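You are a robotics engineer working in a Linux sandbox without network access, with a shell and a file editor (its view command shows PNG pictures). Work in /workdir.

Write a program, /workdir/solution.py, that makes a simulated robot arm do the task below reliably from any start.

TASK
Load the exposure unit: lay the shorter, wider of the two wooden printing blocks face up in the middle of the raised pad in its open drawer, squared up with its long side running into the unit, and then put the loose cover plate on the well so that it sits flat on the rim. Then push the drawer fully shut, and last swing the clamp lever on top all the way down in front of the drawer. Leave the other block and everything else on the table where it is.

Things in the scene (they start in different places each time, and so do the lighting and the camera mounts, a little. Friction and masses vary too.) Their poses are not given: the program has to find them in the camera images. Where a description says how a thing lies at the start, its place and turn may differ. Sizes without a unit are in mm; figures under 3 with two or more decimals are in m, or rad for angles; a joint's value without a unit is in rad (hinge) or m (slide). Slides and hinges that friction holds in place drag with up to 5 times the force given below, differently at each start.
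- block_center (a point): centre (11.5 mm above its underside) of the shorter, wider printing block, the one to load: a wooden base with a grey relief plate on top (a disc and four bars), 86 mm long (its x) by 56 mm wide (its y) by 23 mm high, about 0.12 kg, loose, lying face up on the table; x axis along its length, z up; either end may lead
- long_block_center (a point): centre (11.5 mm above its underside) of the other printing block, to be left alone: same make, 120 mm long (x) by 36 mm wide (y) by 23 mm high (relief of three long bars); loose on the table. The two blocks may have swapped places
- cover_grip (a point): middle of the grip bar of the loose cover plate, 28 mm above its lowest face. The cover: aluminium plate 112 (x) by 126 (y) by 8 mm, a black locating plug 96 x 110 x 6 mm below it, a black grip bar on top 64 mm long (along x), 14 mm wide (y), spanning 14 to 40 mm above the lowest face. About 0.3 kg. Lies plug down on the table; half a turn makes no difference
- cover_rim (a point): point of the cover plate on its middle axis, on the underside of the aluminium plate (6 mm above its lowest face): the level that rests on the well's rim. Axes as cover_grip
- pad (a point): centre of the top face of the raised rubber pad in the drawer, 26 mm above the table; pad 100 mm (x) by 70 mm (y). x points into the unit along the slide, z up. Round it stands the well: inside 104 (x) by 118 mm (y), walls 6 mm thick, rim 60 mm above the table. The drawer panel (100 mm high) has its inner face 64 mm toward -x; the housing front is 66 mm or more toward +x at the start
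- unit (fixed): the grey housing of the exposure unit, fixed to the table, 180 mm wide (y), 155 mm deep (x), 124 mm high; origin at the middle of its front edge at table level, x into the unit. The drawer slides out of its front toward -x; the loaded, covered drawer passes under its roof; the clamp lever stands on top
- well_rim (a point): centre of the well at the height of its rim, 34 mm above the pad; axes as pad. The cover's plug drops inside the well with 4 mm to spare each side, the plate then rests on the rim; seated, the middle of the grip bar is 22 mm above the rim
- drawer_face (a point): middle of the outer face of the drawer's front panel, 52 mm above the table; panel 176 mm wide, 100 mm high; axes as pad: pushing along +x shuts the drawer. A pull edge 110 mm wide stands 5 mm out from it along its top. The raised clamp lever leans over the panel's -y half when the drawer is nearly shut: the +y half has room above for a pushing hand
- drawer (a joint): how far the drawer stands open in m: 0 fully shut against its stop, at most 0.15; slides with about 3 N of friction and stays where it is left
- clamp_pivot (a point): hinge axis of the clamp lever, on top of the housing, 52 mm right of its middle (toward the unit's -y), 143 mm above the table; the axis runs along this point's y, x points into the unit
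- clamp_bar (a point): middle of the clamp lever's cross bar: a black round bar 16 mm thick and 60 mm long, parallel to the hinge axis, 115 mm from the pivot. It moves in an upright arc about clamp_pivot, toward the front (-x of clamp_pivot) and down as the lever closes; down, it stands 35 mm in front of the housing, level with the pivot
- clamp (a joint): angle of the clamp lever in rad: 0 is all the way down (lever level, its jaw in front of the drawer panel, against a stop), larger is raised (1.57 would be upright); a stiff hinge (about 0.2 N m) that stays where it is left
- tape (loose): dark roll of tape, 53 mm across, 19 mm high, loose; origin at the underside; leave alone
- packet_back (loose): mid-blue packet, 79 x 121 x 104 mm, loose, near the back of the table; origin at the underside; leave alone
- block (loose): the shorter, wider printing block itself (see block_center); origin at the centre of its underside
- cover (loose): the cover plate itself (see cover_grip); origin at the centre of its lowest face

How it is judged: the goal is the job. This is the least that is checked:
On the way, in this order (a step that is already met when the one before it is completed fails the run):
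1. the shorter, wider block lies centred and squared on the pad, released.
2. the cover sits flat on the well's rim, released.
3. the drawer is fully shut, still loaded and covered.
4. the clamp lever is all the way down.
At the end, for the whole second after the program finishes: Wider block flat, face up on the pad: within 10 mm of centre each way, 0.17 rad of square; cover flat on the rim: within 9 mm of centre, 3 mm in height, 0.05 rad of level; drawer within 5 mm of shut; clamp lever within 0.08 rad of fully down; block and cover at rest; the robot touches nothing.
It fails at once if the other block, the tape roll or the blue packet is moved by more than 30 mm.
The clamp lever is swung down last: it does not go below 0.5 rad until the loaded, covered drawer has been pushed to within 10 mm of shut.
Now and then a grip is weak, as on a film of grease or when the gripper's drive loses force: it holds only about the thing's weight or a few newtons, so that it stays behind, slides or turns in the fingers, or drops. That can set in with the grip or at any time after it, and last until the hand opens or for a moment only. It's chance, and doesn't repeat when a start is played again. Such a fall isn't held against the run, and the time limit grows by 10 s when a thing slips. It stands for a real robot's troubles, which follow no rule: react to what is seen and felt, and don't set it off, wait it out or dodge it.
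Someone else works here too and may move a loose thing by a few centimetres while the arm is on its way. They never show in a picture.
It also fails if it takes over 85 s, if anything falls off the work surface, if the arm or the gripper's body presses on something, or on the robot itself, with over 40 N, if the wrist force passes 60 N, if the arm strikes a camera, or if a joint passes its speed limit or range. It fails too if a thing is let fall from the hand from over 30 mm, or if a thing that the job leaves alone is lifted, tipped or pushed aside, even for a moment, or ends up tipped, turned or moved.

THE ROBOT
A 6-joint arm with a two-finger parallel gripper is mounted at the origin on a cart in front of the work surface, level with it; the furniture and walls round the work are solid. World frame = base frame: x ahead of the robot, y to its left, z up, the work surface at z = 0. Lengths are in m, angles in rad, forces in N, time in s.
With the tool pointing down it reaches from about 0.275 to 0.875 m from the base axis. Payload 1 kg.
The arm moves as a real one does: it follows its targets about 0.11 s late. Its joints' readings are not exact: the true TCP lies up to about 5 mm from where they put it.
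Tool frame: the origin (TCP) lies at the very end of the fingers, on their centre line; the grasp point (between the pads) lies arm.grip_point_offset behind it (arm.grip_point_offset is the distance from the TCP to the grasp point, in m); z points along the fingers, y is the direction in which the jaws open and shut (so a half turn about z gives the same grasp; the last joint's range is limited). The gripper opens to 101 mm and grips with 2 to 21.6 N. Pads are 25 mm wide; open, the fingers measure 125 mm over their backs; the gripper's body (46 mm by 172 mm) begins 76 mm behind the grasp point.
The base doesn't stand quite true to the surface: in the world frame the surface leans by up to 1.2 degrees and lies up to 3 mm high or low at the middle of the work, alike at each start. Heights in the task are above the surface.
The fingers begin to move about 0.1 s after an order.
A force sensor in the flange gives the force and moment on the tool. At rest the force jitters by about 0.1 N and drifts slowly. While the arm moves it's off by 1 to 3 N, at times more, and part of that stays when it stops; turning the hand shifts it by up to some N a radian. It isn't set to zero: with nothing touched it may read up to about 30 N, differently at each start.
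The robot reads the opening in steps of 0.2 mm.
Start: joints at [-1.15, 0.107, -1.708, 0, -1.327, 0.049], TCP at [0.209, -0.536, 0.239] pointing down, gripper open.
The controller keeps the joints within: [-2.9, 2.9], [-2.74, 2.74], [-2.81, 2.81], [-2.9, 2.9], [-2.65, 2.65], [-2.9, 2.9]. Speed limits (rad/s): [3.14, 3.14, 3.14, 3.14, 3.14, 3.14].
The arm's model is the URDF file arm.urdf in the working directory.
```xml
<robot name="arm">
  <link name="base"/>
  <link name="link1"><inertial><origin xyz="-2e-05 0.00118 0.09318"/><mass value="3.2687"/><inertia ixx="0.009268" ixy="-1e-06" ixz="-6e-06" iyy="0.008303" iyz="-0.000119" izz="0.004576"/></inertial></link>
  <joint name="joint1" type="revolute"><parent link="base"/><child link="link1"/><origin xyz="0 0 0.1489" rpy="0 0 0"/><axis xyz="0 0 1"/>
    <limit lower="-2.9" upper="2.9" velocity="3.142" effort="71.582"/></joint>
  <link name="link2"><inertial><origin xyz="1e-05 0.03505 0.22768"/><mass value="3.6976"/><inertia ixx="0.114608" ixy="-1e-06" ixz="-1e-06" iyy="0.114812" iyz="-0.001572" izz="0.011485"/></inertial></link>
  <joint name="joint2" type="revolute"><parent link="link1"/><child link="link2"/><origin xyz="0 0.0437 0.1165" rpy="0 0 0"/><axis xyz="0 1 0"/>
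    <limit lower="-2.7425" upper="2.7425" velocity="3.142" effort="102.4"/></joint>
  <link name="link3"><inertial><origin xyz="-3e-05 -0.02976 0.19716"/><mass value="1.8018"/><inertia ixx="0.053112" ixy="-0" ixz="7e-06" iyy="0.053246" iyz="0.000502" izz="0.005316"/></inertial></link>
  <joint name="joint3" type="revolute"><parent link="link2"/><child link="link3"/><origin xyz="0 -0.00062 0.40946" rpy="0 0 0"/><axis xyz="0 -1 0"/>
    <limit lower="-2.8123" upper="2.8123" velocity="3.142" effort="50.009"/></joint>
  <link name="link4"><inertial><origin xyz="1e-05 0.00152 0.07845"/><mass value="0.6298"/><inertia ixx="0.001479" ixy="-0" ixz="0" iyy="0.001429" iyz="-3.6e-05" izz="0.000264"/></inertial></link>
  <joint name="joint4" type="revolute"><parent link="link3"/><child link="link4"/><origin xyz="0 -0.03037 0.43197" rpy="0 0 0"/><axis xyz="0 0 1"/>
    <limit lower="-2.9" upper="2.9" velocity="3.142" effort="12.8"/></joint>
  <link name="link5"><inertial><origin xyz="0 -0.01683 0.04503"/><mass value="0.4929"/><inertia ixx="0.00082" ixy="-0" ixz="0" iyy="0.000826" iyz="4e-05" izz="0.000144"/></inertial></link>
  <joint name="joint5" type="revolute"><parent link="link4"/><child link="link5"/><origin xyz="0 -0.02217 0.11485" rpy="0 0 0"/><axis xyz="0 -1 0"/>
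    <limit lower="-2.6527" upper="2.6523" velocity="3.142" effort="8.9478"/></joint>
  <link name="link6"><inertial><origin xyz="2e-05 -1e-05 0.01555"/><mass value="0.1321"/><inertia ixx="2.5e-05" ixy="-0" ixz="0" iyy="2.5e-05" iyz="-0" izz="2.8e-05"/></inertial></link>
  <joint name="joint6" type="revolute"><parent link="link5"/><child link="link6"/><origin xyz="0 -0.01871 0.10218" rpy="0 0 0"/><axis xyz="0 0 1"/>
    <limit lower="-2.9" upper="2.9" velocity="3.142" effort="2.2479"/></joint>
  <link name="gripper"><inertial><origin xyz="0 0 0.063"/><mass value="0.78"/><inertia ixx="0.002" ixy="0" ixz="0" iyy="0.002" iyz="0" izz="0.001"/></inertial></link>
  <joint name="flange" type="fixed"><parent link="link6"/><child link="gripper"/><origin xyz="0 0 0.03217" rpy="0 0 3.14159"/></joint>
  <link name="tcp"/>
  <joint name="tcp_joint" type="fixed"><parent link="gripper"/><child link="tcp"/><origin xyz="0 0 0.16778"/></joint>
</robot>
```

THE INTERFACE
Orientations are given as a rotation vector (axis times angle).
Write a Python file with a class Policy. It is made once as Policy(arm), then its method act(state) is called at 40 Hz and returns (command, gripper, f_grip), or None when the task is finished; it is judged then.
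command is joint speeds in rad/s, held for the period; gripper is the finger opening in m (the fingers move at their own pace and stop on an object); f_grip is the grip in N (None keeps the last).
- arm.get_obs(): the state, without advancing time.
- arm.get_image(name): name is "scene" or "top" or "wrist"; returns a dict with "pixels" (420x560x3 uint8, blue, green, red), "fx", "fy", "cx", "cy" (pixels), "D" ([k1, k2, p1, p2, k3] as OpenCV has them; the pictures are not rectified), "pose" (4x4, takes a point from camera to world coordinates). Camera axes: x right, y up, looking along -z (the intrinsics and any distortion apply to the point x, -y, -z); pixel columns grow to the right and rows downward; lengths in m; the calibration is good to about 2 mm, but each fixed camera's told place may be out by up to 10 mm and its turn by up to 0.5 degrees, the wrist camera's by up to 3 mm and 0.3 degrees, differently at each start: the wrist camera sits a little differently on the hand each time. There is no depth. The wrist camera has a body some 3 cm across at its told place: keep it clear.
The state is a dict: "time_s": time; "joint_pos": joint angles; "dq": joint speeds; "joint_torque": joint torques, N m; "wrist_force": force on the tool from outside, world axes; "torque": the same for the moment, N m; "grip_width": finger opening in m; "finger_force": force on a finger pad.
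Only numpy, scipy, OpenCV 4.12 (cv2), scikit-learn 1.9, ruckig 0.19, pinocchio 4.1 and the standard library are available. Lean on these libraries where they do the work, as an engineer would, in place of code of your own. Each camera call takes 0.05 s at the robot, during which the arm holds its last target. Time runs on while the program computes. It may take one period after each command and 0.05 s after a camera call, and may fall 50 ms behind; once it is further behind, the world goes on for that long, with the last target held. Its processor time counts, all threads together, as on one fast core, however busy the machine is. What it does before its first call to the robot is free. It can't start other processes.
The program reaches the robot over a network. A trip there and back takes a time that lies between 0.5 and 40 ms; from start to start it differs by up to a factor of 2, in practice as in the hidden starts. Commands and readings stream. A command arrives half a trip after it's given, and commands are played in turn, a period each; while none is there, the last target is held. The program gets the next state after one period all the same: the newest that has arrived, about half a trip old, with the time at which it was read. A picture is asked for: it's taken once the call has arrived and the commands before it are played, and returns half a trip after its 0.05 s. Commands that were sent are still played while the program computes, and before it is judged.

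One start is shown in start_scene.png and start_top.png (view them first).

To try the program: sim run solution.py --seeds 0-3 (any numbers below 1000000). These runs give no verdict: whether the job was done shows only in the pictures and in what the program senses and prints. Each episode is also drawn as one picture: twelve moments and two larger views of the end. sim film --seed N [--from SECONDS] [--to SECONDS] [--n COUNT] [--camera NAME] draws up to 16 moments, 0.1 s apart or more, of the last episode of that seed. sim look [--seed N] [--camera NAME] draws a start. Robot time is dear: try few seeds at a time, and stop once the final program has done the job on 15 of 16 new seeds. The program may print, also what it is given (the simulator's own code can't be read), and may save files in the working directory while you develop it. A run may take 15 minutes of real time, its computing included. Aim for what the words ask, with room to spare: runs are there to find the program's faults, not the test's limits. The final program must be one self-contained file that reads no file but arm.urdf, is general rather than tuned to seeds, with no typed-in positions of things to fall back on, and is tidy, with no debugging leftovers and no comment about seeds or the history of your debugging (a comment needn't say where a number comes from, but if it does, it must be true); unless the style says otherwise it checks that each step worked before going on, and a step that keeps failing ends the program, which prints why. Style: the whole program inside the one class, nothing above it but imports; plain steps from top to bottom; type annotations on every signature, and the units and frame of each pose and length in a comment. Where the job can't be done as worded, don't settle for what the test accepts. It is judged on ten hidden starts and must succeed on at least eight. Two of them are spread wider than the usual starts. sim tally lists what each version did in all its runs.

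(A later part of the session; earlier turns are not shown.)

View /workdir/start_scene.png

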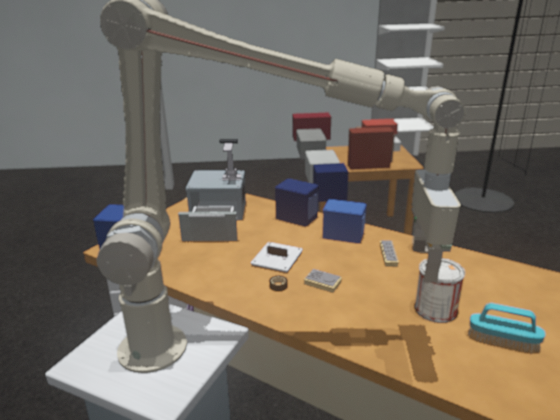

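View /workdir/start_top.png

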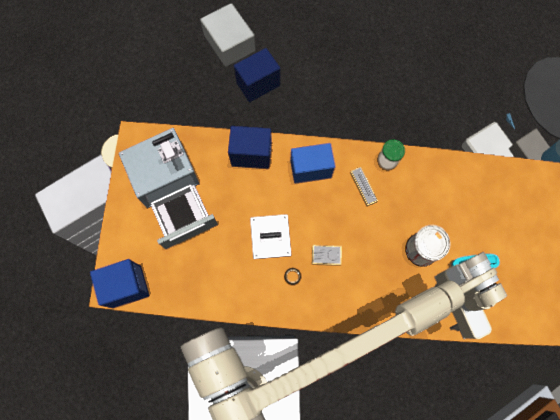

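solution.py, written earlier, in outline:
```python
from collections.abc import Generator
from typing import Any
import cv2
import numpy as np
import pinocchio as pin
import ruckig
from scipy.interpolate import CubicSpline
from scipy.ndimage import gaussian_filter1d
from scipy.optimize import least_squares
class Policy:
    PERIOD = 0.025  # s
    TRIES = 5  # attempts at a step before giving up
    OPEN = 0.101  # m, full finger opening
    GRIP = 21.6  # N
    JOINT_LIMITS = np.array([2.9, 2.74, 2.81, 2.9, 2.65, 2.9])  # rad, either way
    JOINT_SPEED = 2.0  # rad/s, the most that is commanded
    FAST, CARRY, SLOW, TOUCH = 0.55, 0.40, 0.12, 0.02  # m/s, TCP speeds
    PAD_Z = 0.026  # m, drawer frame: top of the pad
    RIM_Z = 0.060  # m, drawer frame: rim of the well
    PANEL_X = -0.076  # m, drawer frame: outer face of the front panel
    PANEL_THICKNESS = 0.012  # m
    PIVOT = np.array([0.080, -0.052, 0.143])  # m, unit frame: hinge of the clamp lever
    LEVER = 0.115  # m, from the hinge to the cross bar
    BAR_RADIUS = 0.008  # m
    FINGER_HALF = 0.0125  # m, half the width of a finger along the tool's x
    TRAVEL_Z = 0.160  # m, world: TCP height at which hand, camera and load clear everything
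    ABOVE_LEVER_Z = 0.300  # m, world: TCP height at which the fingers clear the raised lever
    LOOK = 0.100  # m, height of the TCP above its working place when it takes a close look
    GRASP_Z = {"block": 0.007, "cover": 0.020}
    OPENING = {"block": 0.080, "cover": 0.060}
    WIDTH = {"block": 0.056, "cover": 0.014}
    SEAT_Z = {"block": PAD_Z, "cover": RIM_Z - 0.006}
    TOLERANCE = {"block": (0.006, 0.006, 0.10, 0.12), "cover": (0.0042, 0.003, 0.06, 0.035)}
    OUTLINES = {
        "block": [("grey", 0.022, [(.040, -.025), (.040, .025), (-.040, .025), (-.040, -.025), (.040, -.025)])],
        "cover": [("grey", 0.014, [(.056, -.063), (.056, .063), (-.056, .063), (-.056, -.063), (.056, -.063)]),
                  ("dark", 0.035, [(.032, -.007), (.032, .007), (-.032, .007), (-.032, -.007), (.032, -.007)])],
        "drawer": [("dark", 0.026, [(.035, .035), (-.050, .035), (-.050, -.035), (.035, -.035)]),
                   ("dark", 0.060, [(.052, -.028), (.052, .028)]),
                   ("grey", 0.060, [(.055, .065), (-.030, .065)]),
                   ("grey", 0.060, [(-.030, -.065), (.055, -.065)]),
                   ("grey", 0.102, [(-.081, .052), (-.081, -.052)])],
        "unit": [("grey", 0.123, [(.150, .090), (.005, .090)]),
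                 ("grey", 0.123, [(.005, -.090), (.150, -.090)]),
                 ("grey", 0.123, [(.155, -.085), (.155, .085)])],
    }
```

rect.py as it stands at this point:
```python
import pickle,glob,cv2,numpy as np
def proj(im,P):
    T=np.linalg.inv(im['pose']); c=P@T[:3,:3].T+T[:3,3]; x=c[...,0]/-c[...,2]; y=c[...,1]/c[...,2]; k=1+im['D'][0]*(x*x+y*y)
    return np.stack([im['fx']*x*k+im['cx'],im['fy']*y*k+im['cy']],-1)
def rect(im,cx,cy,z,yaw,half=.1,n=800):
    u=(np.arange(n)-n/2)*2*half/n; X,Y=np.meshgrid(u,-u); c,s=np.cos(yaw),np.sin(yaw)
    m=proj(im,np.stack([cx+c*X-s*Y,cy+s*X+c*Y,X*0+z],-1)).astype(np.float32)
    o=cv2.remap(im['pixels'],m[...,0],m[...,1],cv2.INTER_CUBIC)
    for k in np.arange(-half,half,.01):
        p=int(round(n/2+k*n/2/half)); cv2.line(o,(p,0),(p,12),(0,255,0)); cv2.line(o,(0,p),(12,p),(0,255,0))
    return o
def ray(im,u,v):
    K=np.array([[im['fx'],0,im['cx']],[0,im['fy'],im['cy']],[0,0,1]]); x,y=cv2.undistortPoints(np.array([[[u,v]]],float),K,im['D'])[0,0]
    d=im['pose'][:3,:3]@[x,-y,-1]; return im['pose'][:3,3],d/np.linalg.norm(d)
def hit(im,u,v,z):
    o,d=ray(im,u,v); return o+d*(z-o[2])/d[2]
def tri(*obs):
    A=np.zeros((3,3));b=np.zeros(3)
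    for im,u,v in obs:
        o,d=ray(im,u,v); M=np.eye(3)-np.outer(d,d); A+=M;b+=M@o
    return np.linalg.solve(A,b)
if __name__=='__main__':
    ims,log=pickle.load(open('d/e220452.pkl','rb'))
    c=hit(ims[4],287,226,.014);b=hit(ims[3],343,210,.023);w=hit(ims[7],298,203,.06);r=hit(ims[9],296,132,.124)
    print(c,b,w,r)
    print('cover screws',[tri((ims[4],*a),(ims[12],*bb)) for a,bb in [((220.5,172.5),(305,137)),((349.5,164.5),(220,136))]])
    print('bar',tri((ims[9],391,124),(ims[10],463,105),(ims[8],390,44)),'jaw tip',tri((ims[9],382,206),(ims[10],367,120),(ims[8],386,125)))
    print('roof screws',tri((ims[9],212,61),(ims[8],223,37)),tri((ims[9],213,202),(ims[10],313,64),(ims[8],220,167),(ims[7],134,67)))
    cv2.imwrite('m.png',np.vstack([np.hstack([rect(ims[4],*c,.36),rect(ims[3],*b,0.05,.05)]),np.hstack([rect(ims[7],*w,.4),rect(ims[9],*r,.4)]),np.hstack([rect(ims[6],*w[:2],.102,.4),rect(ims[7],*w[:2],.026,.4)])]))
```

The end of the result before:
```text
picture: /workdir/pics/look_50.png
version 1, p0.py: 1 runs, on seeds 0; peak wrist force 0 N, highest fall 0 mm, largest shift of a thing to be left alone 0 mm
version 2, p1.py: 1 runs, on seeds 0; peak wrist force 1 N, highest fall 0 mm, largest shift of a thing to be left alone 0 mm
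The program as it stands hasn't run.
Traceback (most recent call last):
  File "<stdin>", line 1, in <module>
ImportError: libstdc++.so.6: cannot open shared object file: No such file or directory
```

```bash
cd /workdir; python - <<'E'
import cv2, numpy, pinocchio
import ruckig; print([a for a in dir(ruckig) if a[0].isupper()])
E
python -c "
import cv2,numpy as np
im=[cv2.imread(f'pics/look_{i}.png')[80:340,70:490] for i in range(11,51)]
cv2.imwrite('m.png',np.vstack([np.hstack(im[k:k+5]) for k in range(0,40,5)]))"
```

View /workdir/m.png

```text
['Bound', 'BrakeProfile', 'Continuous', 'ControlInterface', 'Discrete', 'DurationDiscretization', 'Error', 'ErrorExecutionTimeCalculation', 'ErrorInvalidInput', 'ErrorPositionalLimits', 'ErrorSynchronizationCalculation', 'Finished', 'InputParameter', 'No', 'OutputParameter', 'Phase', 'Position', 'Profile', 'Result', 'Ruckig', 'RuckigError', 'Synchronization', 'Time', 'TimeIfNecessary', 'Trajectory', 'Velocity', 'Working']
```

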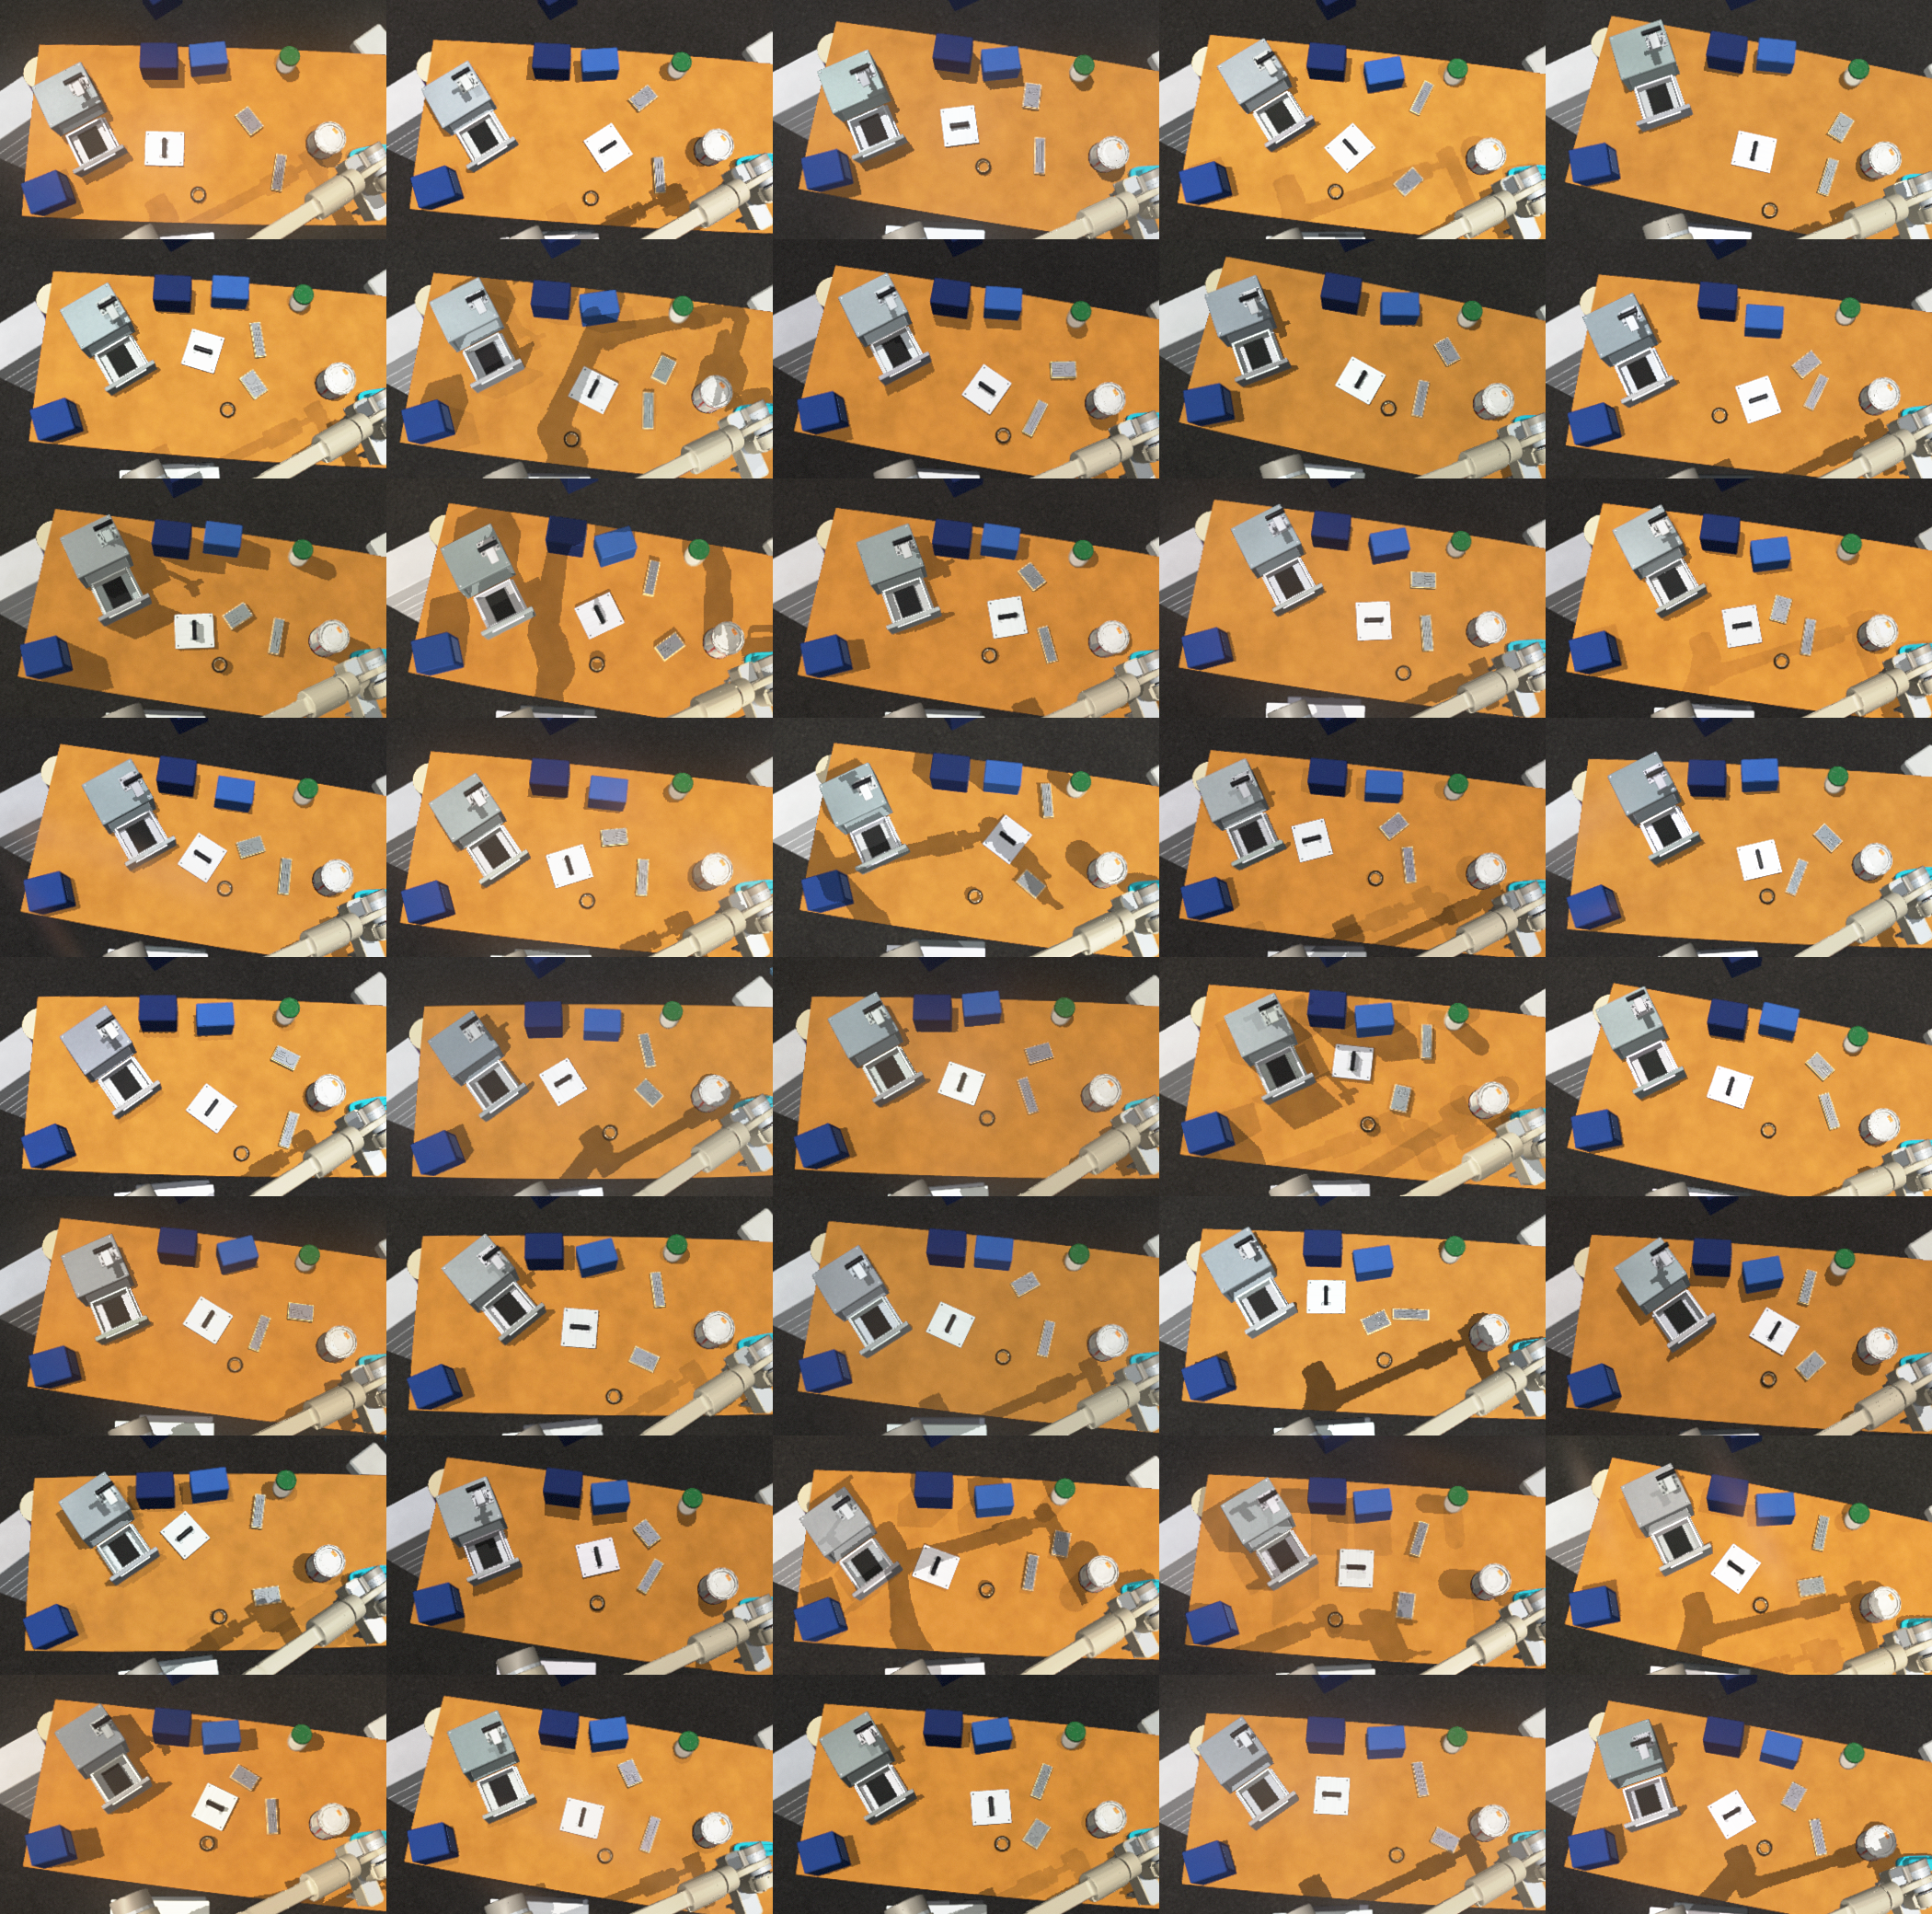

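```bash
cd /workdir; cp solution.py head.txt; cat > body.txt <<'E'

    # ------------------------------------------------------------------ the job

    def job(self) -> Generator[np.ndarray, None, None]:
        yield from self.survey()
        yield from self.find_unit()
        yield from self.load("block")
        yield from self.load("cover")
        yield from self.shut_drawer()
        yield from self.close_clamp()

    def survey(self) -> Generator[np.ndarray, None, None]:
        """Finds the things roughly from above while the arm settles."""
        yield from self.hold(0.1)
        picture = self.snap("top")
        for name in ("drawer", "cover", "block"):
            self.poses[name] = self.find_anywhere(picture, name)
        yield from self.hold(0.4)
        self.target = np.array(self.state["joint_pos"])

    def find_unit(self) -> Generator[np.ndarray, None, None]:
        """Measures the drawer with the wrist camera, first from high up and then from close by."""
        yield from self.travel(self.hand(self.poses["drawer"], 0.0, 0.0, self.ABOVE_LEVER_Z), self.ABOVE_LEVER_Z)
        for height in (0.23, self.TRAVEL_Z):
            seen = self.locate((yield from self.look()), "drawer", self.poses["drawer"], 0.05, 0.2)
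            if seen is None:
                raise RuntimeError("the wrist camera does not find the drawer")
            self.poses["drawer"] = self.level(seen)
            yield from self.move(self.hand(self.poses["drawer"], 0.0, 0.0, height), self.FAST)

    def load(self, name: str) -> Generator[np.ndarray, None, None]:
        """Puts the block or the cover in its place, again if it slips or ends up askew."""
        for _ in range(self.TRIES):
            if not (yield from self.pick(name)):
                continue
            if (yield from self.place(name)) and (yield from self.is_seated(name)):
                return
        raise RuntimeError(f"the {name} is not in its place after {self.TRIES} tries")

    def pick(self, name: str) -> Generator[np.ndarray, None, bool]:
        """Takes a fresh look at a thing, grips it and lifts it a little."""
        self.opening = self.OPEN
        grasp = yield from self.aim(name)
        self.opening = self.OPENING[name]
        yield from self.move(self.raised(grasp, 0.030), self.CARRY)
        if (yield from self.move(grasp, 0.06, max_force=10.0)):
            self.report(f"the fingers met something on the way to the {name}")
            yield from self.move(self.raised(grasp, self.LOOK), self.CARRY)
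            return False
        yield from self.set_fingers(0.0)
        if not self.is_holding(name):
            self.report(f"missed the {name}")
            yield from self.release(name)
            return False
        return True

    def aim(self, name: str) -> Generator[np.ndarray, None, np.ndarray]:
        """Hovers over a thing until it is seen right below the hand. Returns the TCP pose that grips it."""
        yield from self.travel(self.raised(self.grasp_pose(name), self.LOOK), self.TRAVEL_Z)
        for _ in range(self.TRIES):
            seen = self.locate((yield from self.look()), name, self.poses[name], 0.10, np.pi / 2)
            if seen is None:
                raise RuntimeError(f"the {name} is not to be seen")
            self.poses[name] = seen
            grasp = self.grasp_pose(name)
            shift, turn = self.distance(self.tcp(), self.raised(grasp, self.LOOK))
            if shift < 0.008 and turn < 0.1:
                return grasp
            yield from self.move(self.raised(grasp, self.LOOK), self.FAST)
        raise RuntimeError(f"the {name} does not stay in one place")

    def grasp_pose(self, name: str) -> np.ndarray:
        """World pose of the TCP that grips a thing, with the camera on the side away from the robot."""
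        pose = self.poses[name]
        outward = pose[:2, 3] / np.linalg.norm(pose[:2, 3]) + self.poses["drawer"][:2, 0]
        if pose[:2, 0] @ outward < 0:
            pose = self.poses[name] = pose @ self.frame(yaw=np.pi)
        return self.hand(self.level(pose), 0.0, 0.0, self.GRASP_Z[name])

    def place(self, name: str) -> Generator[np.ndarray, None, bool]:
        """Carries the gripped thing over its seat, sets it down and lets go."""
        seat = self.poses["drawer"] @ self.frame(z=self.SEAT_Z[name])
        held = np.linalg.inv(self.hand(np.eye(4), 0.0, 0.0, self.GRASP_Z[name]))  # the thing in the TCP frame
        yield from self.see_in_hand(name, held)
        goal = seat @ np.linalg.inv(held)
        yield from self.travel(self.raised(goal, self.TRAVEL_Z - goal[2, 3]), self.TRAVEL_Z, self.CARRY)
        held = yield from self.see_in_hand(name, held)
        if held is None:
            raise RuntimeError(f"lost the {name}")
        goal = seat @ np.linalg.inv(held)
        yield from self.move(self.raised(goal, 0.060), self.CARRY)
        yield from self.move(self.raised(goal, 0.010), self.SLOW)
        yield from self.move(self.raised(goal, -0.005), self.TOUCH, max_force=7.0)
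        self.report(f"set down {1e3 * (self.tcp()[2, 3] - goal[2, 3]):.1f} mm above the expected height")
        self.poses[name] = self.tcp() @ held
        yield from self.release(name)
        return True

    def see_in_hand(self, name: str, held: np.ndarray) -> Generator[np.ndarray, None, np.ndarray | None]:
        """Measures the pose of the gripped thing in the TCP frame, starting from the expected one."""
        picture = yield from self.look()
        seen = self.refine(picture, name, self.tcp() @ held) if self.is_holding(name) else None
        if seen is None:
            return None
        self.report(f"{name} in hand {self.describe(np.linalg.inv(self.tcp() @ held) @ seen)}")
        return np.linalg.inv(self.tcp()) @ seen

    def release(self, name: str) -> Generator[np.ndarray, None, None]:
        yield from self.set_fingers(self.OPENING[name])
        yield from self.move(self.raised(self.tcp(), self.LOOK), self.CARRY)
        self.opening = self.OPEN

    def is_holding(self, name: str) -> bool:
        return abs(self.state["grip_width"] - self.WIDTH[name]) < 0.005

    def is_seated(self, name: str) -> Generator[np.ndarray, None, bool]:
        """Looks whether the released thing lies where it belongs, and measures the drawer afresh."""
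        yield from self.set_fingers(self.OPEN)
        picture = yield from self.look()
        drawer = self.refine(picture, "drawer", self.poses["drawer"]) if name == "block" else None
        if drawer is not None:
            self.report(f"drawer {self.describe(np.linalg.inv(self.poses['drawer']) @ drawer)}")
            self.poses["drawer"] = self.level(drawer)
        seen = self.locate(picture, name, self.level(self.poses[name]), 0.05, np.pi / 2)
        if seen is None:
            self.report(f"the {name} is not seen where it was let go")
            return False
        self.poses[name] = seen
        off = np.linalg.inv(self.poses["drawer"] @ self.frame(z=self.SEAT_Z[name])) @ seen  # in the seat's frame
        self.report(f"the {name} lies off its seat by {self.describe(off)}")
        errors = (np.abs(off[:2, 3]).max(), abs(off[2, 3]), abs(np.arcsin(off[1, 0])), np.arccos(off[2, 2]))
        return all(error < limit for error, limit in zip(errors, self.TOLERANCE[name]))

    def shut_drawer(self) -> Generator[np.ndarray, None, None]:
        """Pushes the +y half of the panel with the closed fingertips until the drawer meets its stop."""
        tilt, y, z = 0.40, 0.030, 0.055  # rad; m and m in the unit frame
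        reach = self.FINGER_HALF * np.cos(tilt)  # m from the TCP to the edge that pushes
        gap, _ = yield from self.inspect_unit()
        for _ in range(self.TRIES):
            unit = self.poses["unit"]
            shut = -self.PANEL_THICKNESS - reach  # m, unit frame: x of the TCP with the drawer shut
            self.opening = 0.0
            yield from self.move(self.hand(unit, shut - gap - 0.025, y, 0.17, tilt), self.FAST)
            yield from self.move(self.hand(unit, shut - gap - 0.025, y, z, tilt), self.CARRY)
            yield from self.hold(0.2)
            free = np.array(self.state["wrist_force"])
            yield from self.move(self.hand(unit, shut - gap + 0.002, y, z, tilt), 0.05, max_force=28.0, zero=free)
            yield from self.move(self.hand(unit, shut - min(gap, 0.012), y, z, tilt), 0.08, max_force=28.0, zero=free)
            yield from self.move(self.hand(unit, shut + 0.010, y, z, tilt), 0.015, max_force=25.0, zero=free)
            self.report(f"push ended at {1e3 * ((np.linalg.inv(unit) @ self.tcp())[0, 3] - shut):.1f}")
            yield from self.move(self.hand(unit, shut - 0.040, y, z + 0.02, tilt), self.CARRY)
            yield from self.move(self.hand(unit, shut - 0.060, y, 0.20, tilt), self.FAST)
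            gap, _ = yield from self.inspect_unit()
            if gap < 0.003:
                return
        raise RuntimeError("the drawer does not shut")

    def close_clamp(self) -> Generator[np.ndarray, None, None]:
        """Sweeps the cross bar down its arc with the flanks of the fingers, one each side of the lever."""
        angle = self.lever_angle
        for _ in range(self.TRIES):
            self.opening = 0.026
            start = self.lever_pose(angle, 0.012)
            yield from self.move(self.raised(start, max(0.05, self.ABOVE_LEVER_Z - start[2, 3])), self.FAST)
            yield from self.move(start, self.SLOW)
            yield from self.hold(0.2)
            free = np.array(self.state["wrist_force"])
            yield from self.move(self.lever_pose(angle, 0.0), 0.04, max_force=30.0, zero=free)
            if angle > 0.15:
                arc = [self.lever_pose(a, 0.0) for a in np.linspace(angle, 0.12, 16)[1:]]
                yield from self.follow(arc, 0.08, max_force=30.0, zero=free)
            yield from self.move(self.lever_pose(0.0, 0.0) @ self.frame(x=-0.008, z=0.006), 0.015, max_force=22.0, zero=free)
            self.report(f"sweep ended at {self.describe(np.linalg.inv(self.lever_pose(0.0, 0.0)) @ self.tcp())}")
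            yield from self.move(self.raised(self.tcp(), 0.05), self.CARRY)
            gap, angle = yield from self.inspect_unit()
            if angle < 0.06:
                return
        raise RuntimeError("the clamp lever does not go down")

    def lever_pose(self, angle: float, clearance: float) -> np.ndarray:
        """World pose of the TCP with the fingers `clearance` m behind the bar of the lever at `angle` rad."""
        tilt = np.interp(angle, (0.0, np.pi / 2), (0.85, 0.10))
        bar = self.bar_centre(angle)
        behind = self.frame(x=self.BAR_RADIUS + self.FINGER_HALF + clearance, z=0.014)  # in the tool frame
        return self.hand(self.poses["unit"], *bar, tilt) @ behind

    def bar_centre(self, angle: float) -> np.ndarray:
        """Middle of the lever's cross bar, m in the unit frame."""
        return self.PIVOT + self.LEVER * np.array([-np.cos(angle), 0.0, np.sin(angle)])

    def inspect_unit(self) -> Generator[np.ndarray, None, tuple[float, float]]:
        """Looks at the unit from above. Returns how far the drawer is open (m) and the lever's angle (rad)."""
        guess = self.poses.get("unit", self.poses["drawer"] @ self.frame(x=0.078))
        self.opening = self.OPEN
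        yield from self.move(self.hand(guess, -0.030, -0.010, self.ABOVE_LEVER_Z, 0.15), self.FAST)
        picture = yield from self.look()
        unit = self.locate(picture, "unit", guess, 0.03, 0.0)
        if unit is None:
            raise RuntimeError("the wrist camera does not find the housing")
        self.report(f"unit {self.describe(np.linalg.inv(guess) @ unit)}")
        unit = self.poses["unit"] = self.level(unit)
        gap, angle = self.drawer_gap(picture, unit), self.bar_angle(picture, unit)
        self.lever_angle = angle
        self.report(f"the drawer is {1e3 * gap:.1f} mm open, the lever stands at {angle:.2f} rad")
        return gap, angle

    # ------------------------------------------------------------------ geometry

    @staticmethod
    def frame(x: float = 0.0, y: float = 0.0, z: float = 0.0, yaw: float = 0.0) -> np.ndarray:
        """Pose at (x, y, z) m, turned by `yaw` rad about z, in whichever frame it is applied to."""
        return pin.SE3(pin.rpy.rpyToMatrix(0.0, 0.0, yaw), np.array([x, y, z])).homogeneous

    @staticmethod
    def hand(base: np.ndarray, x: float, y: float, z: float, tilt: float = 0.0) -> np.ndarray:
        """World pose of a TCP at (x, y, z) m in frame `base`, fingers down but `tilt` rad toward its +x."""
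        return base @ pin.SE3(pin.rpy.rpyToMatrix(np.pi, -tilt, 0.0), np.array([x, y, z])).homogeneous

    def raised(self, pose: np.ndarray, height: float) -> np.ndarray:
        """The world pose `height` m further up."""
        return self.frame(z=height) @ pose

    def level(self, pose: np.ndarray) -> np.ndarray:
        """The world pose without its tilt."""
        return self.frame(*pose[:3, 3], np.arctan2(pose[1, 0], pose[0, 0]))

    @staticmethod
    def distance(a: np.ndarray, b: np.ndarray) -> tuple[float, float]:
        """Shift (m) and turn (rad) between two poses in the same frame."""
        return np.linalg.norm(a[:3, 3] - b[:3, 3]), np.linalg.norm(pin.log3(a[:3, :3].T @ b[:3, :3]))

    @staticmethod
    def transform(pose: np.ndarray, points: np.ndarray) -> np.ndarray:
        """Takes points (m) from a pose's own frame to the frame that the pose is given in."""
        return points @ pose[:3, :3].T + pose[:3, 3]

    @staticmethod
    def describe(off: np.ndarray) -> str:
        return f"{np.round(1e3 * off[:3, 3], 1)} mm, {np.round(pin.log3(off[:3, :3]), 3)} rad"

    def forward(self, joints: np.ndarray) -> np.ndarray:
        """World pose of the TCP at the given joint angles (rad)."""
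        pin.framesForwardKinematics(self.model, self.data, np.asarray(joints))
        return self.data.oMf[self.tcp_id].homogeneous

    def tcp(self) -> np.ndarray:
        """World pose of the TCP by the latest joint readings."""
        return self.forward(self.state["joint_pos"])

    def inverse(self, pose: np.ndarray, joints: np.ndarray) -> np.ndarray:
        """Joint angles (rad) near `joints` that put the TCP at a world pose."""
        for _ in range(30):
            now = self.forward(joints)
            error = np.r_[pose[:3, 3] - now[:3, 3], pin.log3(pose[:3, :3] @ now[:3, :3].T)]
            if np.linalg.norm(error) < 1e-6 and np.all(np.abs(joints) < self.JOINT_LIMITS - 0.03):
                return joints
            jacobian = pin.computeFrameJacobian(self.model, self.data, joints, self.tcp_id, pin.LOCAL_WORLD_ALIGNED)
            joints = joints + np.linalg.lstsq(jacobian, error, rcond=1e-4)[0]
        raise RuntimeError(f"the arm cannot reach {np.round(pose[:3, 3], 3)}")

    # ------------------------------------------------------------------ motion

    def hold(self, seconds: float) -> Generator[np.ndarray, None, None]:
        for _ in range(round(seconds / self.PERIOD)):
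            yield np.zeros(6)

    def set_fingers(self, opening: float) -> Generator[np.ndarray, None, None]:
        """Orders an opening (m) and waits until the fingers are there or have stopped on something."""
        self.opening = opening
        widths = []
        while len(widths) < 80 and abs(self.state["grip_width"] - opening) > 0.002:
            widths.append(self.state["grip_width"])
            if len(widths) > 12 and np.ptp(widths[-5:]) < 0.0005:
                return
            yield np.zeros(6)

    def travel(self, goal: np.ndarray, height: float, speed: float = FAST) -> Generator[np.ndarray, None, None]:
        """Goes to a world TCP pose, crossing the table no lower than `height` m."""
        start = self.forward(self.target)
        if np.linalg.norm(goal[:2, 3] - start[:2, 3]) > 0.03:
            for corner in (start, goal):
                if corner[2, 3] < height - 0.002:
                    yield from self.move(self.raised(corner, height - corner[2, 3]), speed)
        yield from self.move(goal, speed)

    def move(self, goal: np.ndarray, speed: float, max_force: float = np.inf,
             zero: np.ndarray | None = None) -> Generator[np.ndarray, None, bool]:
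        """Takes the TCP in a straight line to a world pose; otherwise as `follow`."""
        start = self.forward(self.target)
        turn = pin.log3(start[:3, :3].T @ goal[:3, :3])
        path = [pin.SE3(start[:3, :3] @ pin.exp3(u * turn), (1 - u) * start[:3, 3] + u * goal[:3, 3]).homogeneous
                for u in np.linspace(0.0, 1.0, 17)[1:]]
        return (yield from self.follow(path, speed, max_force, zero))

    def follow(self, path: list[np.ndarray], speed: float, max_force: float = np.inf,
               zero: np.ndarray | None = None) -> Generator[np.ndarray, None, bool]:
        """Takes the TCP through evenly spaced world poses at up to `speed` m/s.

        Stops and returns True when the wrist force differs by `max_force` N from `zero`
        (N, world axes; by default the force felt at the outset).
        """
        joints = [self.target]
        for pose in path:
            joints.append(self.inverse(pose, joints[-1]))
        length = np.linalg.norm(path[1][:3, 3] - path[0][:3, 3]) * len(path)
        swing = np.abs(np.diff(joints, axis=0)).max() * len(path)
        if swing < 1e-4:
            return False
        spline = CubicSpline(np.linspace(0.0, 1.0, len(joints)), joints)
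        request, timing = ruckig.InputParameter(1), ruckig.Trajectory(1)
        request.current_position, request.target_position = [0.0], [1.0]
        request.max_velocity = [1 / max(length / speed, swing / self.JOINT_SPEED)]
        request.max_acceleration = [1 / max(length / 1.5, swing / 6.0)]  # 1.5 m/s^2, 6 rad/s^2
        request.max_jerk = [request.max_acceleration[0] / 0.1]
        ruckig.Ruckig(1).calculate(request, timing)

        guarded = np.isfinite(max_force)
        if guarded and zero is None:
            yield from self.hold(0.2)
        zero = np.array(self.state["wrist_force"]) if zero is None else zero
        for time in np.arange(self.PERIOD, timing.duration + (0.2 if guarded else self.PERIOD), self.PERIOD):
            if np.linalg.norm(self.state["wrist_force"] - zero) > max_force:
                for stop in np.linspace(self.target, self.state["joint_pos"], 4)[1:]:
                    yield self.command(stop)
                yield from self.hold(0.15)
                return True
            yield self.command(spline(timing.at_time(min(time, timing.duration))[0][0]))
        return False

    def command(self, joints: np.ndarray) -> np.ndarray:
        """Joint speeds (rad/s) that bring the joint target to `joints` (rad) in one period."""
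        speeds = np.clip((joints - self.target) / self.PERIOD, -1.2 * self.JOINT_SPEED, 1.2 * self.JOINT_SPEED)
        self.target = self.target + speeds * self.PERIOD
        return speeds

    # ------------------------------------------------------------------ vision

    def look(self) -> Generator[np.ndarray, None, dict[str, np.ndarray]]:
        """Lets the arm come to rest and takes a picture with the wrist camera."""
        yield from self.hold(0.2)
        for _ in range(20):
            if np.abs(self.state["dq"]).max() < 0.01:
                break
            yield np.zeros(6)
        return self.snap("wrist")

    def snap(self, camera: str) -> dict[str, np.ndarray]:
        """An undistorted picture as its two cues, with the 3x4 matrix that takes world points to pixels."""
        image = self.arm.get_image(camera)
        lens = np.array([[image["fx"], 0.0, image["cx"]], [0.0, image["fy"], image["cy"]], [0.0, 0.0, 1.0]])
        pixels = cv2.undistort(image["pixels"], lens, np.asarray(image["D"])).astype(np.float32)
        blue, green, red = cv2.split(pixels)
        return {
            "grey": np.clip(1 - (red - blue) / (red + blue + 15) / 0.35, 0.0, 1.0),
            "dark": 1 - np.maximum(np.maximum(red, green), blue) / 255,
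            "projection": lens @ np.diag([1.0, -1.0, -1.0]) @ np.linalg.inv(image["pose"])[:3],
        }

    def project(self, picture: dict[str, np.ndarray], pose: np.ndarray, points: np.ndarray) -> np.ndarray:
        """Pixels (column, row) of points given in m in the frame of a world pose."""
        rays = self.transform(picture["projection"] @ pose, points)
        return rays[..., :2] / rays[..., 2:]

    @staticmethod
    def sample(cue: np.ndarray, pixels: np.ndarray) -> np.ndarray:
        """Values of a cue at a two-dimensional array of pixels (column, row)."""
        return cv2.remap(cue, pixels.astype(np.float32), None, cv2.INTER_LINEAR, borderMode=cv2.BORDER_REPLICATE)

    @staticmethod
    def trace(z: float, corners: list[tuple[float, float]], step: float) -> tuple[np.ndarray, np.ndarray]:
        """Points every `step` m along an outline and unit vectors to its left, in the thing's frame."""
        points, lefts = [], []
        for a, b in zip(np.array(corners[:-1]), np.array(corners[1:])):
            length = np.linalg.norm(b - a)
            for along in np.linspace(0.002, length - 0.002, max(2, round(length / step))):
                points.append((*(a + (b - a) * along / length), z))
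                lefts.append(((a[1] - b[1]) / length, (b[0] - a[0]) / length, 0.0))
        return np.array(points), np.array(lefts)

    def find_anywhere(self, picture: dict[str, np.ndarray], name: str) -> np.ndarray:
        """Rough world pose of a thing on the table within the arm's reach, from the top camera."""
        pose, score = self.search(picture, name, self.frame(x=0.5), (0.30, 0.60), np.pi / 2, 0.003)
        self.report(f"{name} at {np.round(pose[:2, 3], 3)}, match {score:.2f}")
        if score < 0.25:
            raise RuntimeError(f"the top camera does not find the {name}")
        return pose

    def locate(self, picture: dict[str, np.ndarray], name: str, guess: np.ndarray,
               shift: float, turn: float) -> np.ndarray | None:
        """Exact world pose of a thing that lies within `shift` m and `turn` rad of a world pose."""
        rough, _ = self.search(picture, name, guess, (shift, shift), turn, 0.002)
        return self.refine(picture, name, rough)

    def search(self, picture: dict[str, np.ndarray], name: str, guess: np.ndarray, shift: tuple[float, float],
               turn: float, cell: float) -> tuple[np.ndarray, float]:
        """Slides and turns a thing's outlines over the picture, redrawn flat in cells of `cell` m.

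        Searches `shift` m along x and y of the world pose `guess` and `turn` rad about its z.
        Returns the best world pose and the mean contrast across the outlines there.
        """
        outlines = [(cue, z, *self.trace(z, corners, cell)) for cue, z, corners in self.OUTLINES[name]]
        margin = int(max(np.linalg.norm(points[:, :2], axis=1).max() for _, _, points, _ in outlines) / cell) + 4
        half = np.round(np.array(shift) / cell).astype(int) + margin
        planes = {}
        for cue, z, _, _ in outlines:
            cells = np.array([[cell, 0, -cell * half[0]], [0, cell, -cell * half[1]], [0, 0, z], [0, 0, 1]])
            planes[cue, z] = cv2.warpPerspective(picture[cue], picture["projection"] @ guess @ cells, tuple(2 * half + 1),
                                                 flags=cv2.WARP_INVERSE_MAP | cv2.INTER_LINEAR, borderMode=cv2.BORDER_REPLICATE)
        best, best_score = guess, -np.inf
        for yaw in np.linspace(-turn, turn, 2 * round(turn / 0.07) + 1):
            kernels = {key: np.zeros((2 * margin + 1, 2 * margin + 1), np.float32) for key in planes}
            for cue, z, points, lefts in outlines:
                for side in (1, -1):
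                    at = self.transform(self.frame(yaw=yaw), points / cell + 1.2 * side * lefts)
                    column, row = np.round(at[:, :2]).astype(int).T + margin
                    np.add.at(kernels[cue, z], (row, column), side)
            scores = sum(cv2.matchTemplate(planes[key], kernels[key], cv2.TM_CCORR) for key in planes)
            _, score, _, corner = cv2.minMaxLoc(scores)
            if score > best_score:
                best, best_score = guess @ self.frame(*cell * (corner + (margin - half)), 0.0, yaw), score
        return best, best_score / sum(len(points) for _, _, points, _ in outlines)

    def refine(self, picture: dict[str, np.ndarray], name: str, pose: np.ndarray) -> np.ndarray | None:
        """Exact world pose of a thing from a nearby one, or None if the picture does not bear it out."""
        return self.fit_screws(picture, pose) if name == "cover" else self.fit_edges(picture, name, pose)

    def fit_edges(self, picture: dict[str, np.ndarray], name: str, pose: np.ndarray) -> np.ndarray | None:
        """Pulls a thing's outlines onto the nearest edges in the picture; world poses in and out."""
        outlines = [(cue, *self.trace(z, corners, 0.004)) for cue, z, corners in self.OUTLINES[name]]
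        guess = pose
        for reach in (10.0, 5.0, 3.0):  # pixels to each side
            offsets = np.arange(-reach, reach + 0.1, 0.2)
            matches = []
            for cue, points, lefts in outlines:
                pixels = self.project(picture, pose, points)
                along = self.project(picture, pose, points + 0.001 * np.cross(lefts, (0.0, 0.0, 1.0))) - pixels
                normals = along[:, ::-1] * (1.0, -1.0) / np.linalg.norm(along, axis=1, keepdims=True)
                profiles = self.sample(picture[cue], pixels[:, None] + offsets[:, None] * normals[:, None])
                slopes = gaussian_filter1d(profiles, 4.0, order=1, mode="nearest") / 0.2  # per pixel
                edges = pixels + offsets[slopes.argmax(axis=1), None] * normals
                matches.append([array[slopes.max(axis=1) > 0.025] for array in (points, edges, normals)])
            points, edges, normals = map(np.concatenate, zip(*matches))
            if len(points) < 12:
                return None
            pose, misfit = self.solve(picture, guess, pose, points, edges, normals, 0.015)
        self.quality = np.sum(misfit < 1.0) / sum(len(points) for _, points, _ in outlines)
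        return pose if self.quality > 0.5 else None

    def fit_screws(self, picture: dict[str, np.ndarray], pose: np.ndarray) -> np.ndarray | None:
        """Fits the cover to its screw heads, small spots darker than all round them; world poses in and out."""
        cell, half = 0.0005, 36  # m per cell and cells to each side of a screw's expected place
        grid = np.stack([*np.meshgrid(*2 * [cell * np.arange(-half, half + 1)]), np.zeros((2 * half + 1,) * 2)], axis=-1)
        ring = cv2.circle(np.zeros((19, 19), np.uint8), (9, 9), 9, 1)
        points, spots = [], []
        for screw in self.SCREWS:
            pixels = self.project(picture, pose, screw + grid)
            light = cv2.GaussianBlur(np.log(1.05 - self.sample(picture["dark"], pixels)), (0, 0), 1.5)
            depth = cv2.erode(light, ring, borderType=cv2.BORDER_REPLICATE) - light
            _, deepest, _, (column, row) = cv2.minMaxLoc(depth)
            if deepest > 0.15:
                _, labels = cv2.connectedComponents((depth > 0.3 * deepest).astype(np.uint8))
                points.append(screw)
                spots.append(pixels[labels == labels[row, column]].mean(axis=0))
        if len(points) < 3:
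            return None
        axes = np.tile(np.eye(2), (len(points), 1))
        pose, misfit = self.solve(picture, pose, pose, np.repeat(points, 2, axis=0), np.repeat(spots, 2, axis=0), axes, 0.2)
        self.quality = (len(points), misfit.max())
        return pose if misfit.max() < 1.5 else None

    def solve(self, picture: dict[str, np.ndarray], guess: np.ndarray, start: np.ndarray, points: np.ndarray,
              pixels: np.ndarray, normals: np.ndarray, tilt_scale: float) -> tuple[np.ndarray, np.ndarray]:
        """World pose, near `start`, at which a thing's points (m, its frame) meet `pixels` along `normals`.

        Tilting `tilt_scale` rad away from `guess` costs as much as one pixel. Also returns the misfits in pixels.
        """
        def moved(change: np.ndarray) -> np.ndarray:
            return start @ pin.SE3(pin.exp3(change[3:]), change[:3]).homogeneous

        def residuals(change: np.ndarray) -> np.ndarray:
            pose = moved(change)
            misfit = np.sum((self.project(picture, pose, points) - pixels) * normals, axis=1)
            return np.r_[misfit, guess[:3, 2] @ pose[:3, :2] / tilt_scale]

        scale = [0.001] * 3 + [0.02] * 3
        result = least_squares(residuals, np.zeros(6), loss="soft_l1", f_scale=0.5, x_scale=scale, ftol=1e-4)
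        return moved(result.x), np.abs(result.fun[:-2])

    def drawer_gap(self, picture: dict[str, np.ndarray], unit: np.ndarray) -> float:
        """How far the drawer stands open (m), by the outer edge of its pull against the table."""
        gaps = np.arange(-0.010, 0.165, 0.0005)
        points = np.array([[(-self.PANEL_THICKNESS - 0.005 - gap, y, 0.101) for y in np.linspace(-0.02, 0.05, 15)] for gap in gaps])
        profile = self.sample(picture["grey"], self.project(picture, unit, points)).mean(axis=1)
        return gaps[gaussian_filter1d(profile, 2.0, order=1, mode="nearest").argmin()]

    def bar_angle(self, picture: dict[str, np.ndarray], unit: np.ndarray) -> float:
        """Angle of the lever (rad) at which a dark stripe lies along its cross bar."""
        angles = np.arange(-0.15, 2.0, 0.005)
        along = np.outer(np.linspace(-0.026, 0.026, 14), (0.0, 1.0, 0.0))
        axis = np.array([self.bar_centre(angle) + along for angle in angles])
        camera = np.linalg.solve((picture["projection"] @ unit)[:, :3], -(picture["projection"] @ unit)[:, 3])
        across = np.cross(axis - camera, (0.0, 1.0, 0.0))
        across *= self.BAR_RADIUS / np.linalg.norm(across, axis=-1, keepdims=True)
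        light = {k: np.log(1.05 - self.sample(picture["dark"], self.project(picture, unit, axis + k * across))).mean(axis=1)
                 for k in (-1.2, -0.8, 0.0, 0.8, 1.2)}
        return angles[np.argmax(light[-1.2] + light[1.2] - light[-0.8] - light[0.8] - light[0.0])]
E
cat head.txt body.txt > solution.py
cat > devtail.txt <<'E'


import pickle, time as _t
_P = Policy
class _Arm:
    def __init__(s, arm, p): s.a=arm; s.p=p
    def get_image(s, n):
        im=s.a.get_image(n); s.p.ims.append(dict(im,name=n,t=s.p.state['time_s'],T=s.p.tcp(),w=s.p.state['grip_width'])); return im
class Policy(_P):
    def __init__(s, arm):
        s.ims=[]; s.log=[]; s.fits=[]; s.id='%d'%(_t.time()*10%1e7); super().__init__(_Arm(arm,s)); print('id',s.id)
    def refine(s,pic,name,pose):
        s.quality=None; r=super().refine(pic,name,pose); s.fits.append((len(s.ims)-1,name,pose,r,s.quality)); return r
    def act(s, st):
        try: r=super().act(st)
        except Exception:
            import traceback; print(traceback.format_exc()); r=None
        s.log.append((st,s.target.copy(),s.opening))
        if r is None: pickle.dump(dict(ims=s.ims,log=s.log,fits=s.fits,poses=s.poses),open('d/r%s.pkl'%s.id,'wb'))
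        return r
E
cat > off.py <<'E'
import pickle,glob,cv2,numpy as np,time
from solution import Policy
np.set_printoptions(precision=4,suppress=True,linewidth=160)
class A:
    def get_image(s,n): return s.im
a=A(); P=Policy(a); P.state={'time_s':0}
def pic(im): a.im=im; return P.snap('x')
def und(im):
    K=np.array([[im['fx'],0,im['cx']],[0,im['fy'],im['cy']],[0,0,1]]); return cv2.undistort(im['pixels'],K,im['D'])
def draw(o,p,name,pose,col=(0,255,0)):
    pts=[P.trace(z,c,.005)[0] for _,z,c in P.OUTLINES[name]]+([P.SCREWS] if name=='cover' else [])
    for q in P.project(p,pose,np.concatenate(pts)): cv2.circle(o,tuple(int(round(v)) for v in q),0,col,2 if name=='cover' else 1)
def mont(l,n,f='m.png'):
    l=l+[l[0]*0]*(-len(l)%n); cv2.imwrite(f,np.vstack([np.hstack(l[k:k+n]) for k in range(0,len(l),n)]))
E
cat > t1.py <<'E'
from off import *
ims,log=pickle.load(open('d/e220452.pkl','rb'))
p=pic(ims[0]); t=time.time(); po={n:P.find_anywhere(p,n) for n in ('drawer','cover','block')}; print(time.time()-t)
po['unit']=po['drawer']@P.frame(x=.078)
out=[]
for k,n in [(2,'block'),(3,'block'),(4,'cover'),(5,'cover'),(12,'cover'),(5,'drawer'),(6,'drawer'),(7,'drawer'),(8,'drawer'),(8,'unit'),(9,'unit'),(10,'unit')]:
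    p=pic(ims[k]); t=time.time(); r=P.locate(p,n,po[n],.05,.3); o=und(ims[k])
    print(k,n,None if r is None else P.describe(r),P.quality,round(time.time()-t,2))
    if r is not None: draw(o,p,n,r)
    if n=='unit' and r is not None: print(P.drawer_gap(p,r),P.bar_angle(p,r))
    out.append(o)
mont(out,3)
E
python t1.py
```

```text
  0.0 s  drawer at [ 0.728 -0.036], match 0.41
  0.0 s  cover at [ 0.449 -0.024], match 0.84
  0.0 s  block at [ 0.515 -0.327], match 0.82
1.1223015785217285
2 block [ 505.  -327.6   -0.9] mm, [-0.002  0.001 -1.489] rad 1.0 0.04
3 block [ 505.7 -328.6   -1.1] mm, [-0.     0.008 -1.487] rad 1.0 0.04
4 cover [440.2 -26.1   1.7] mm, [ 0.01  -0.009  0.361] rad (4, np.float64(0.08245204986042154)) 0.06
5 cover [439.4 -27.    1.9] mm, [ 0.008 -0.012  0.362] rad (4, np.float64(0.02018797585782295)) 0.06
12 cover [441.4 -27.8   1.5] mm, [-0.002 -0.004  0.362] rad (4, np.float64(0.04730833610045693)) 0.06
5 drawer None 0.18309859154929578 0.18
6 drawer None 0.18309859154929578 0.16
7 drawer None 0.18309859154929578 0.09
8 drawer None 0.49295774647887325 0.12
8 unit None 0.07894736842105263 0.11
9 unit None 0.05263157894736842 0.18
10 unit None 0.11403508771929824 0.1
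```

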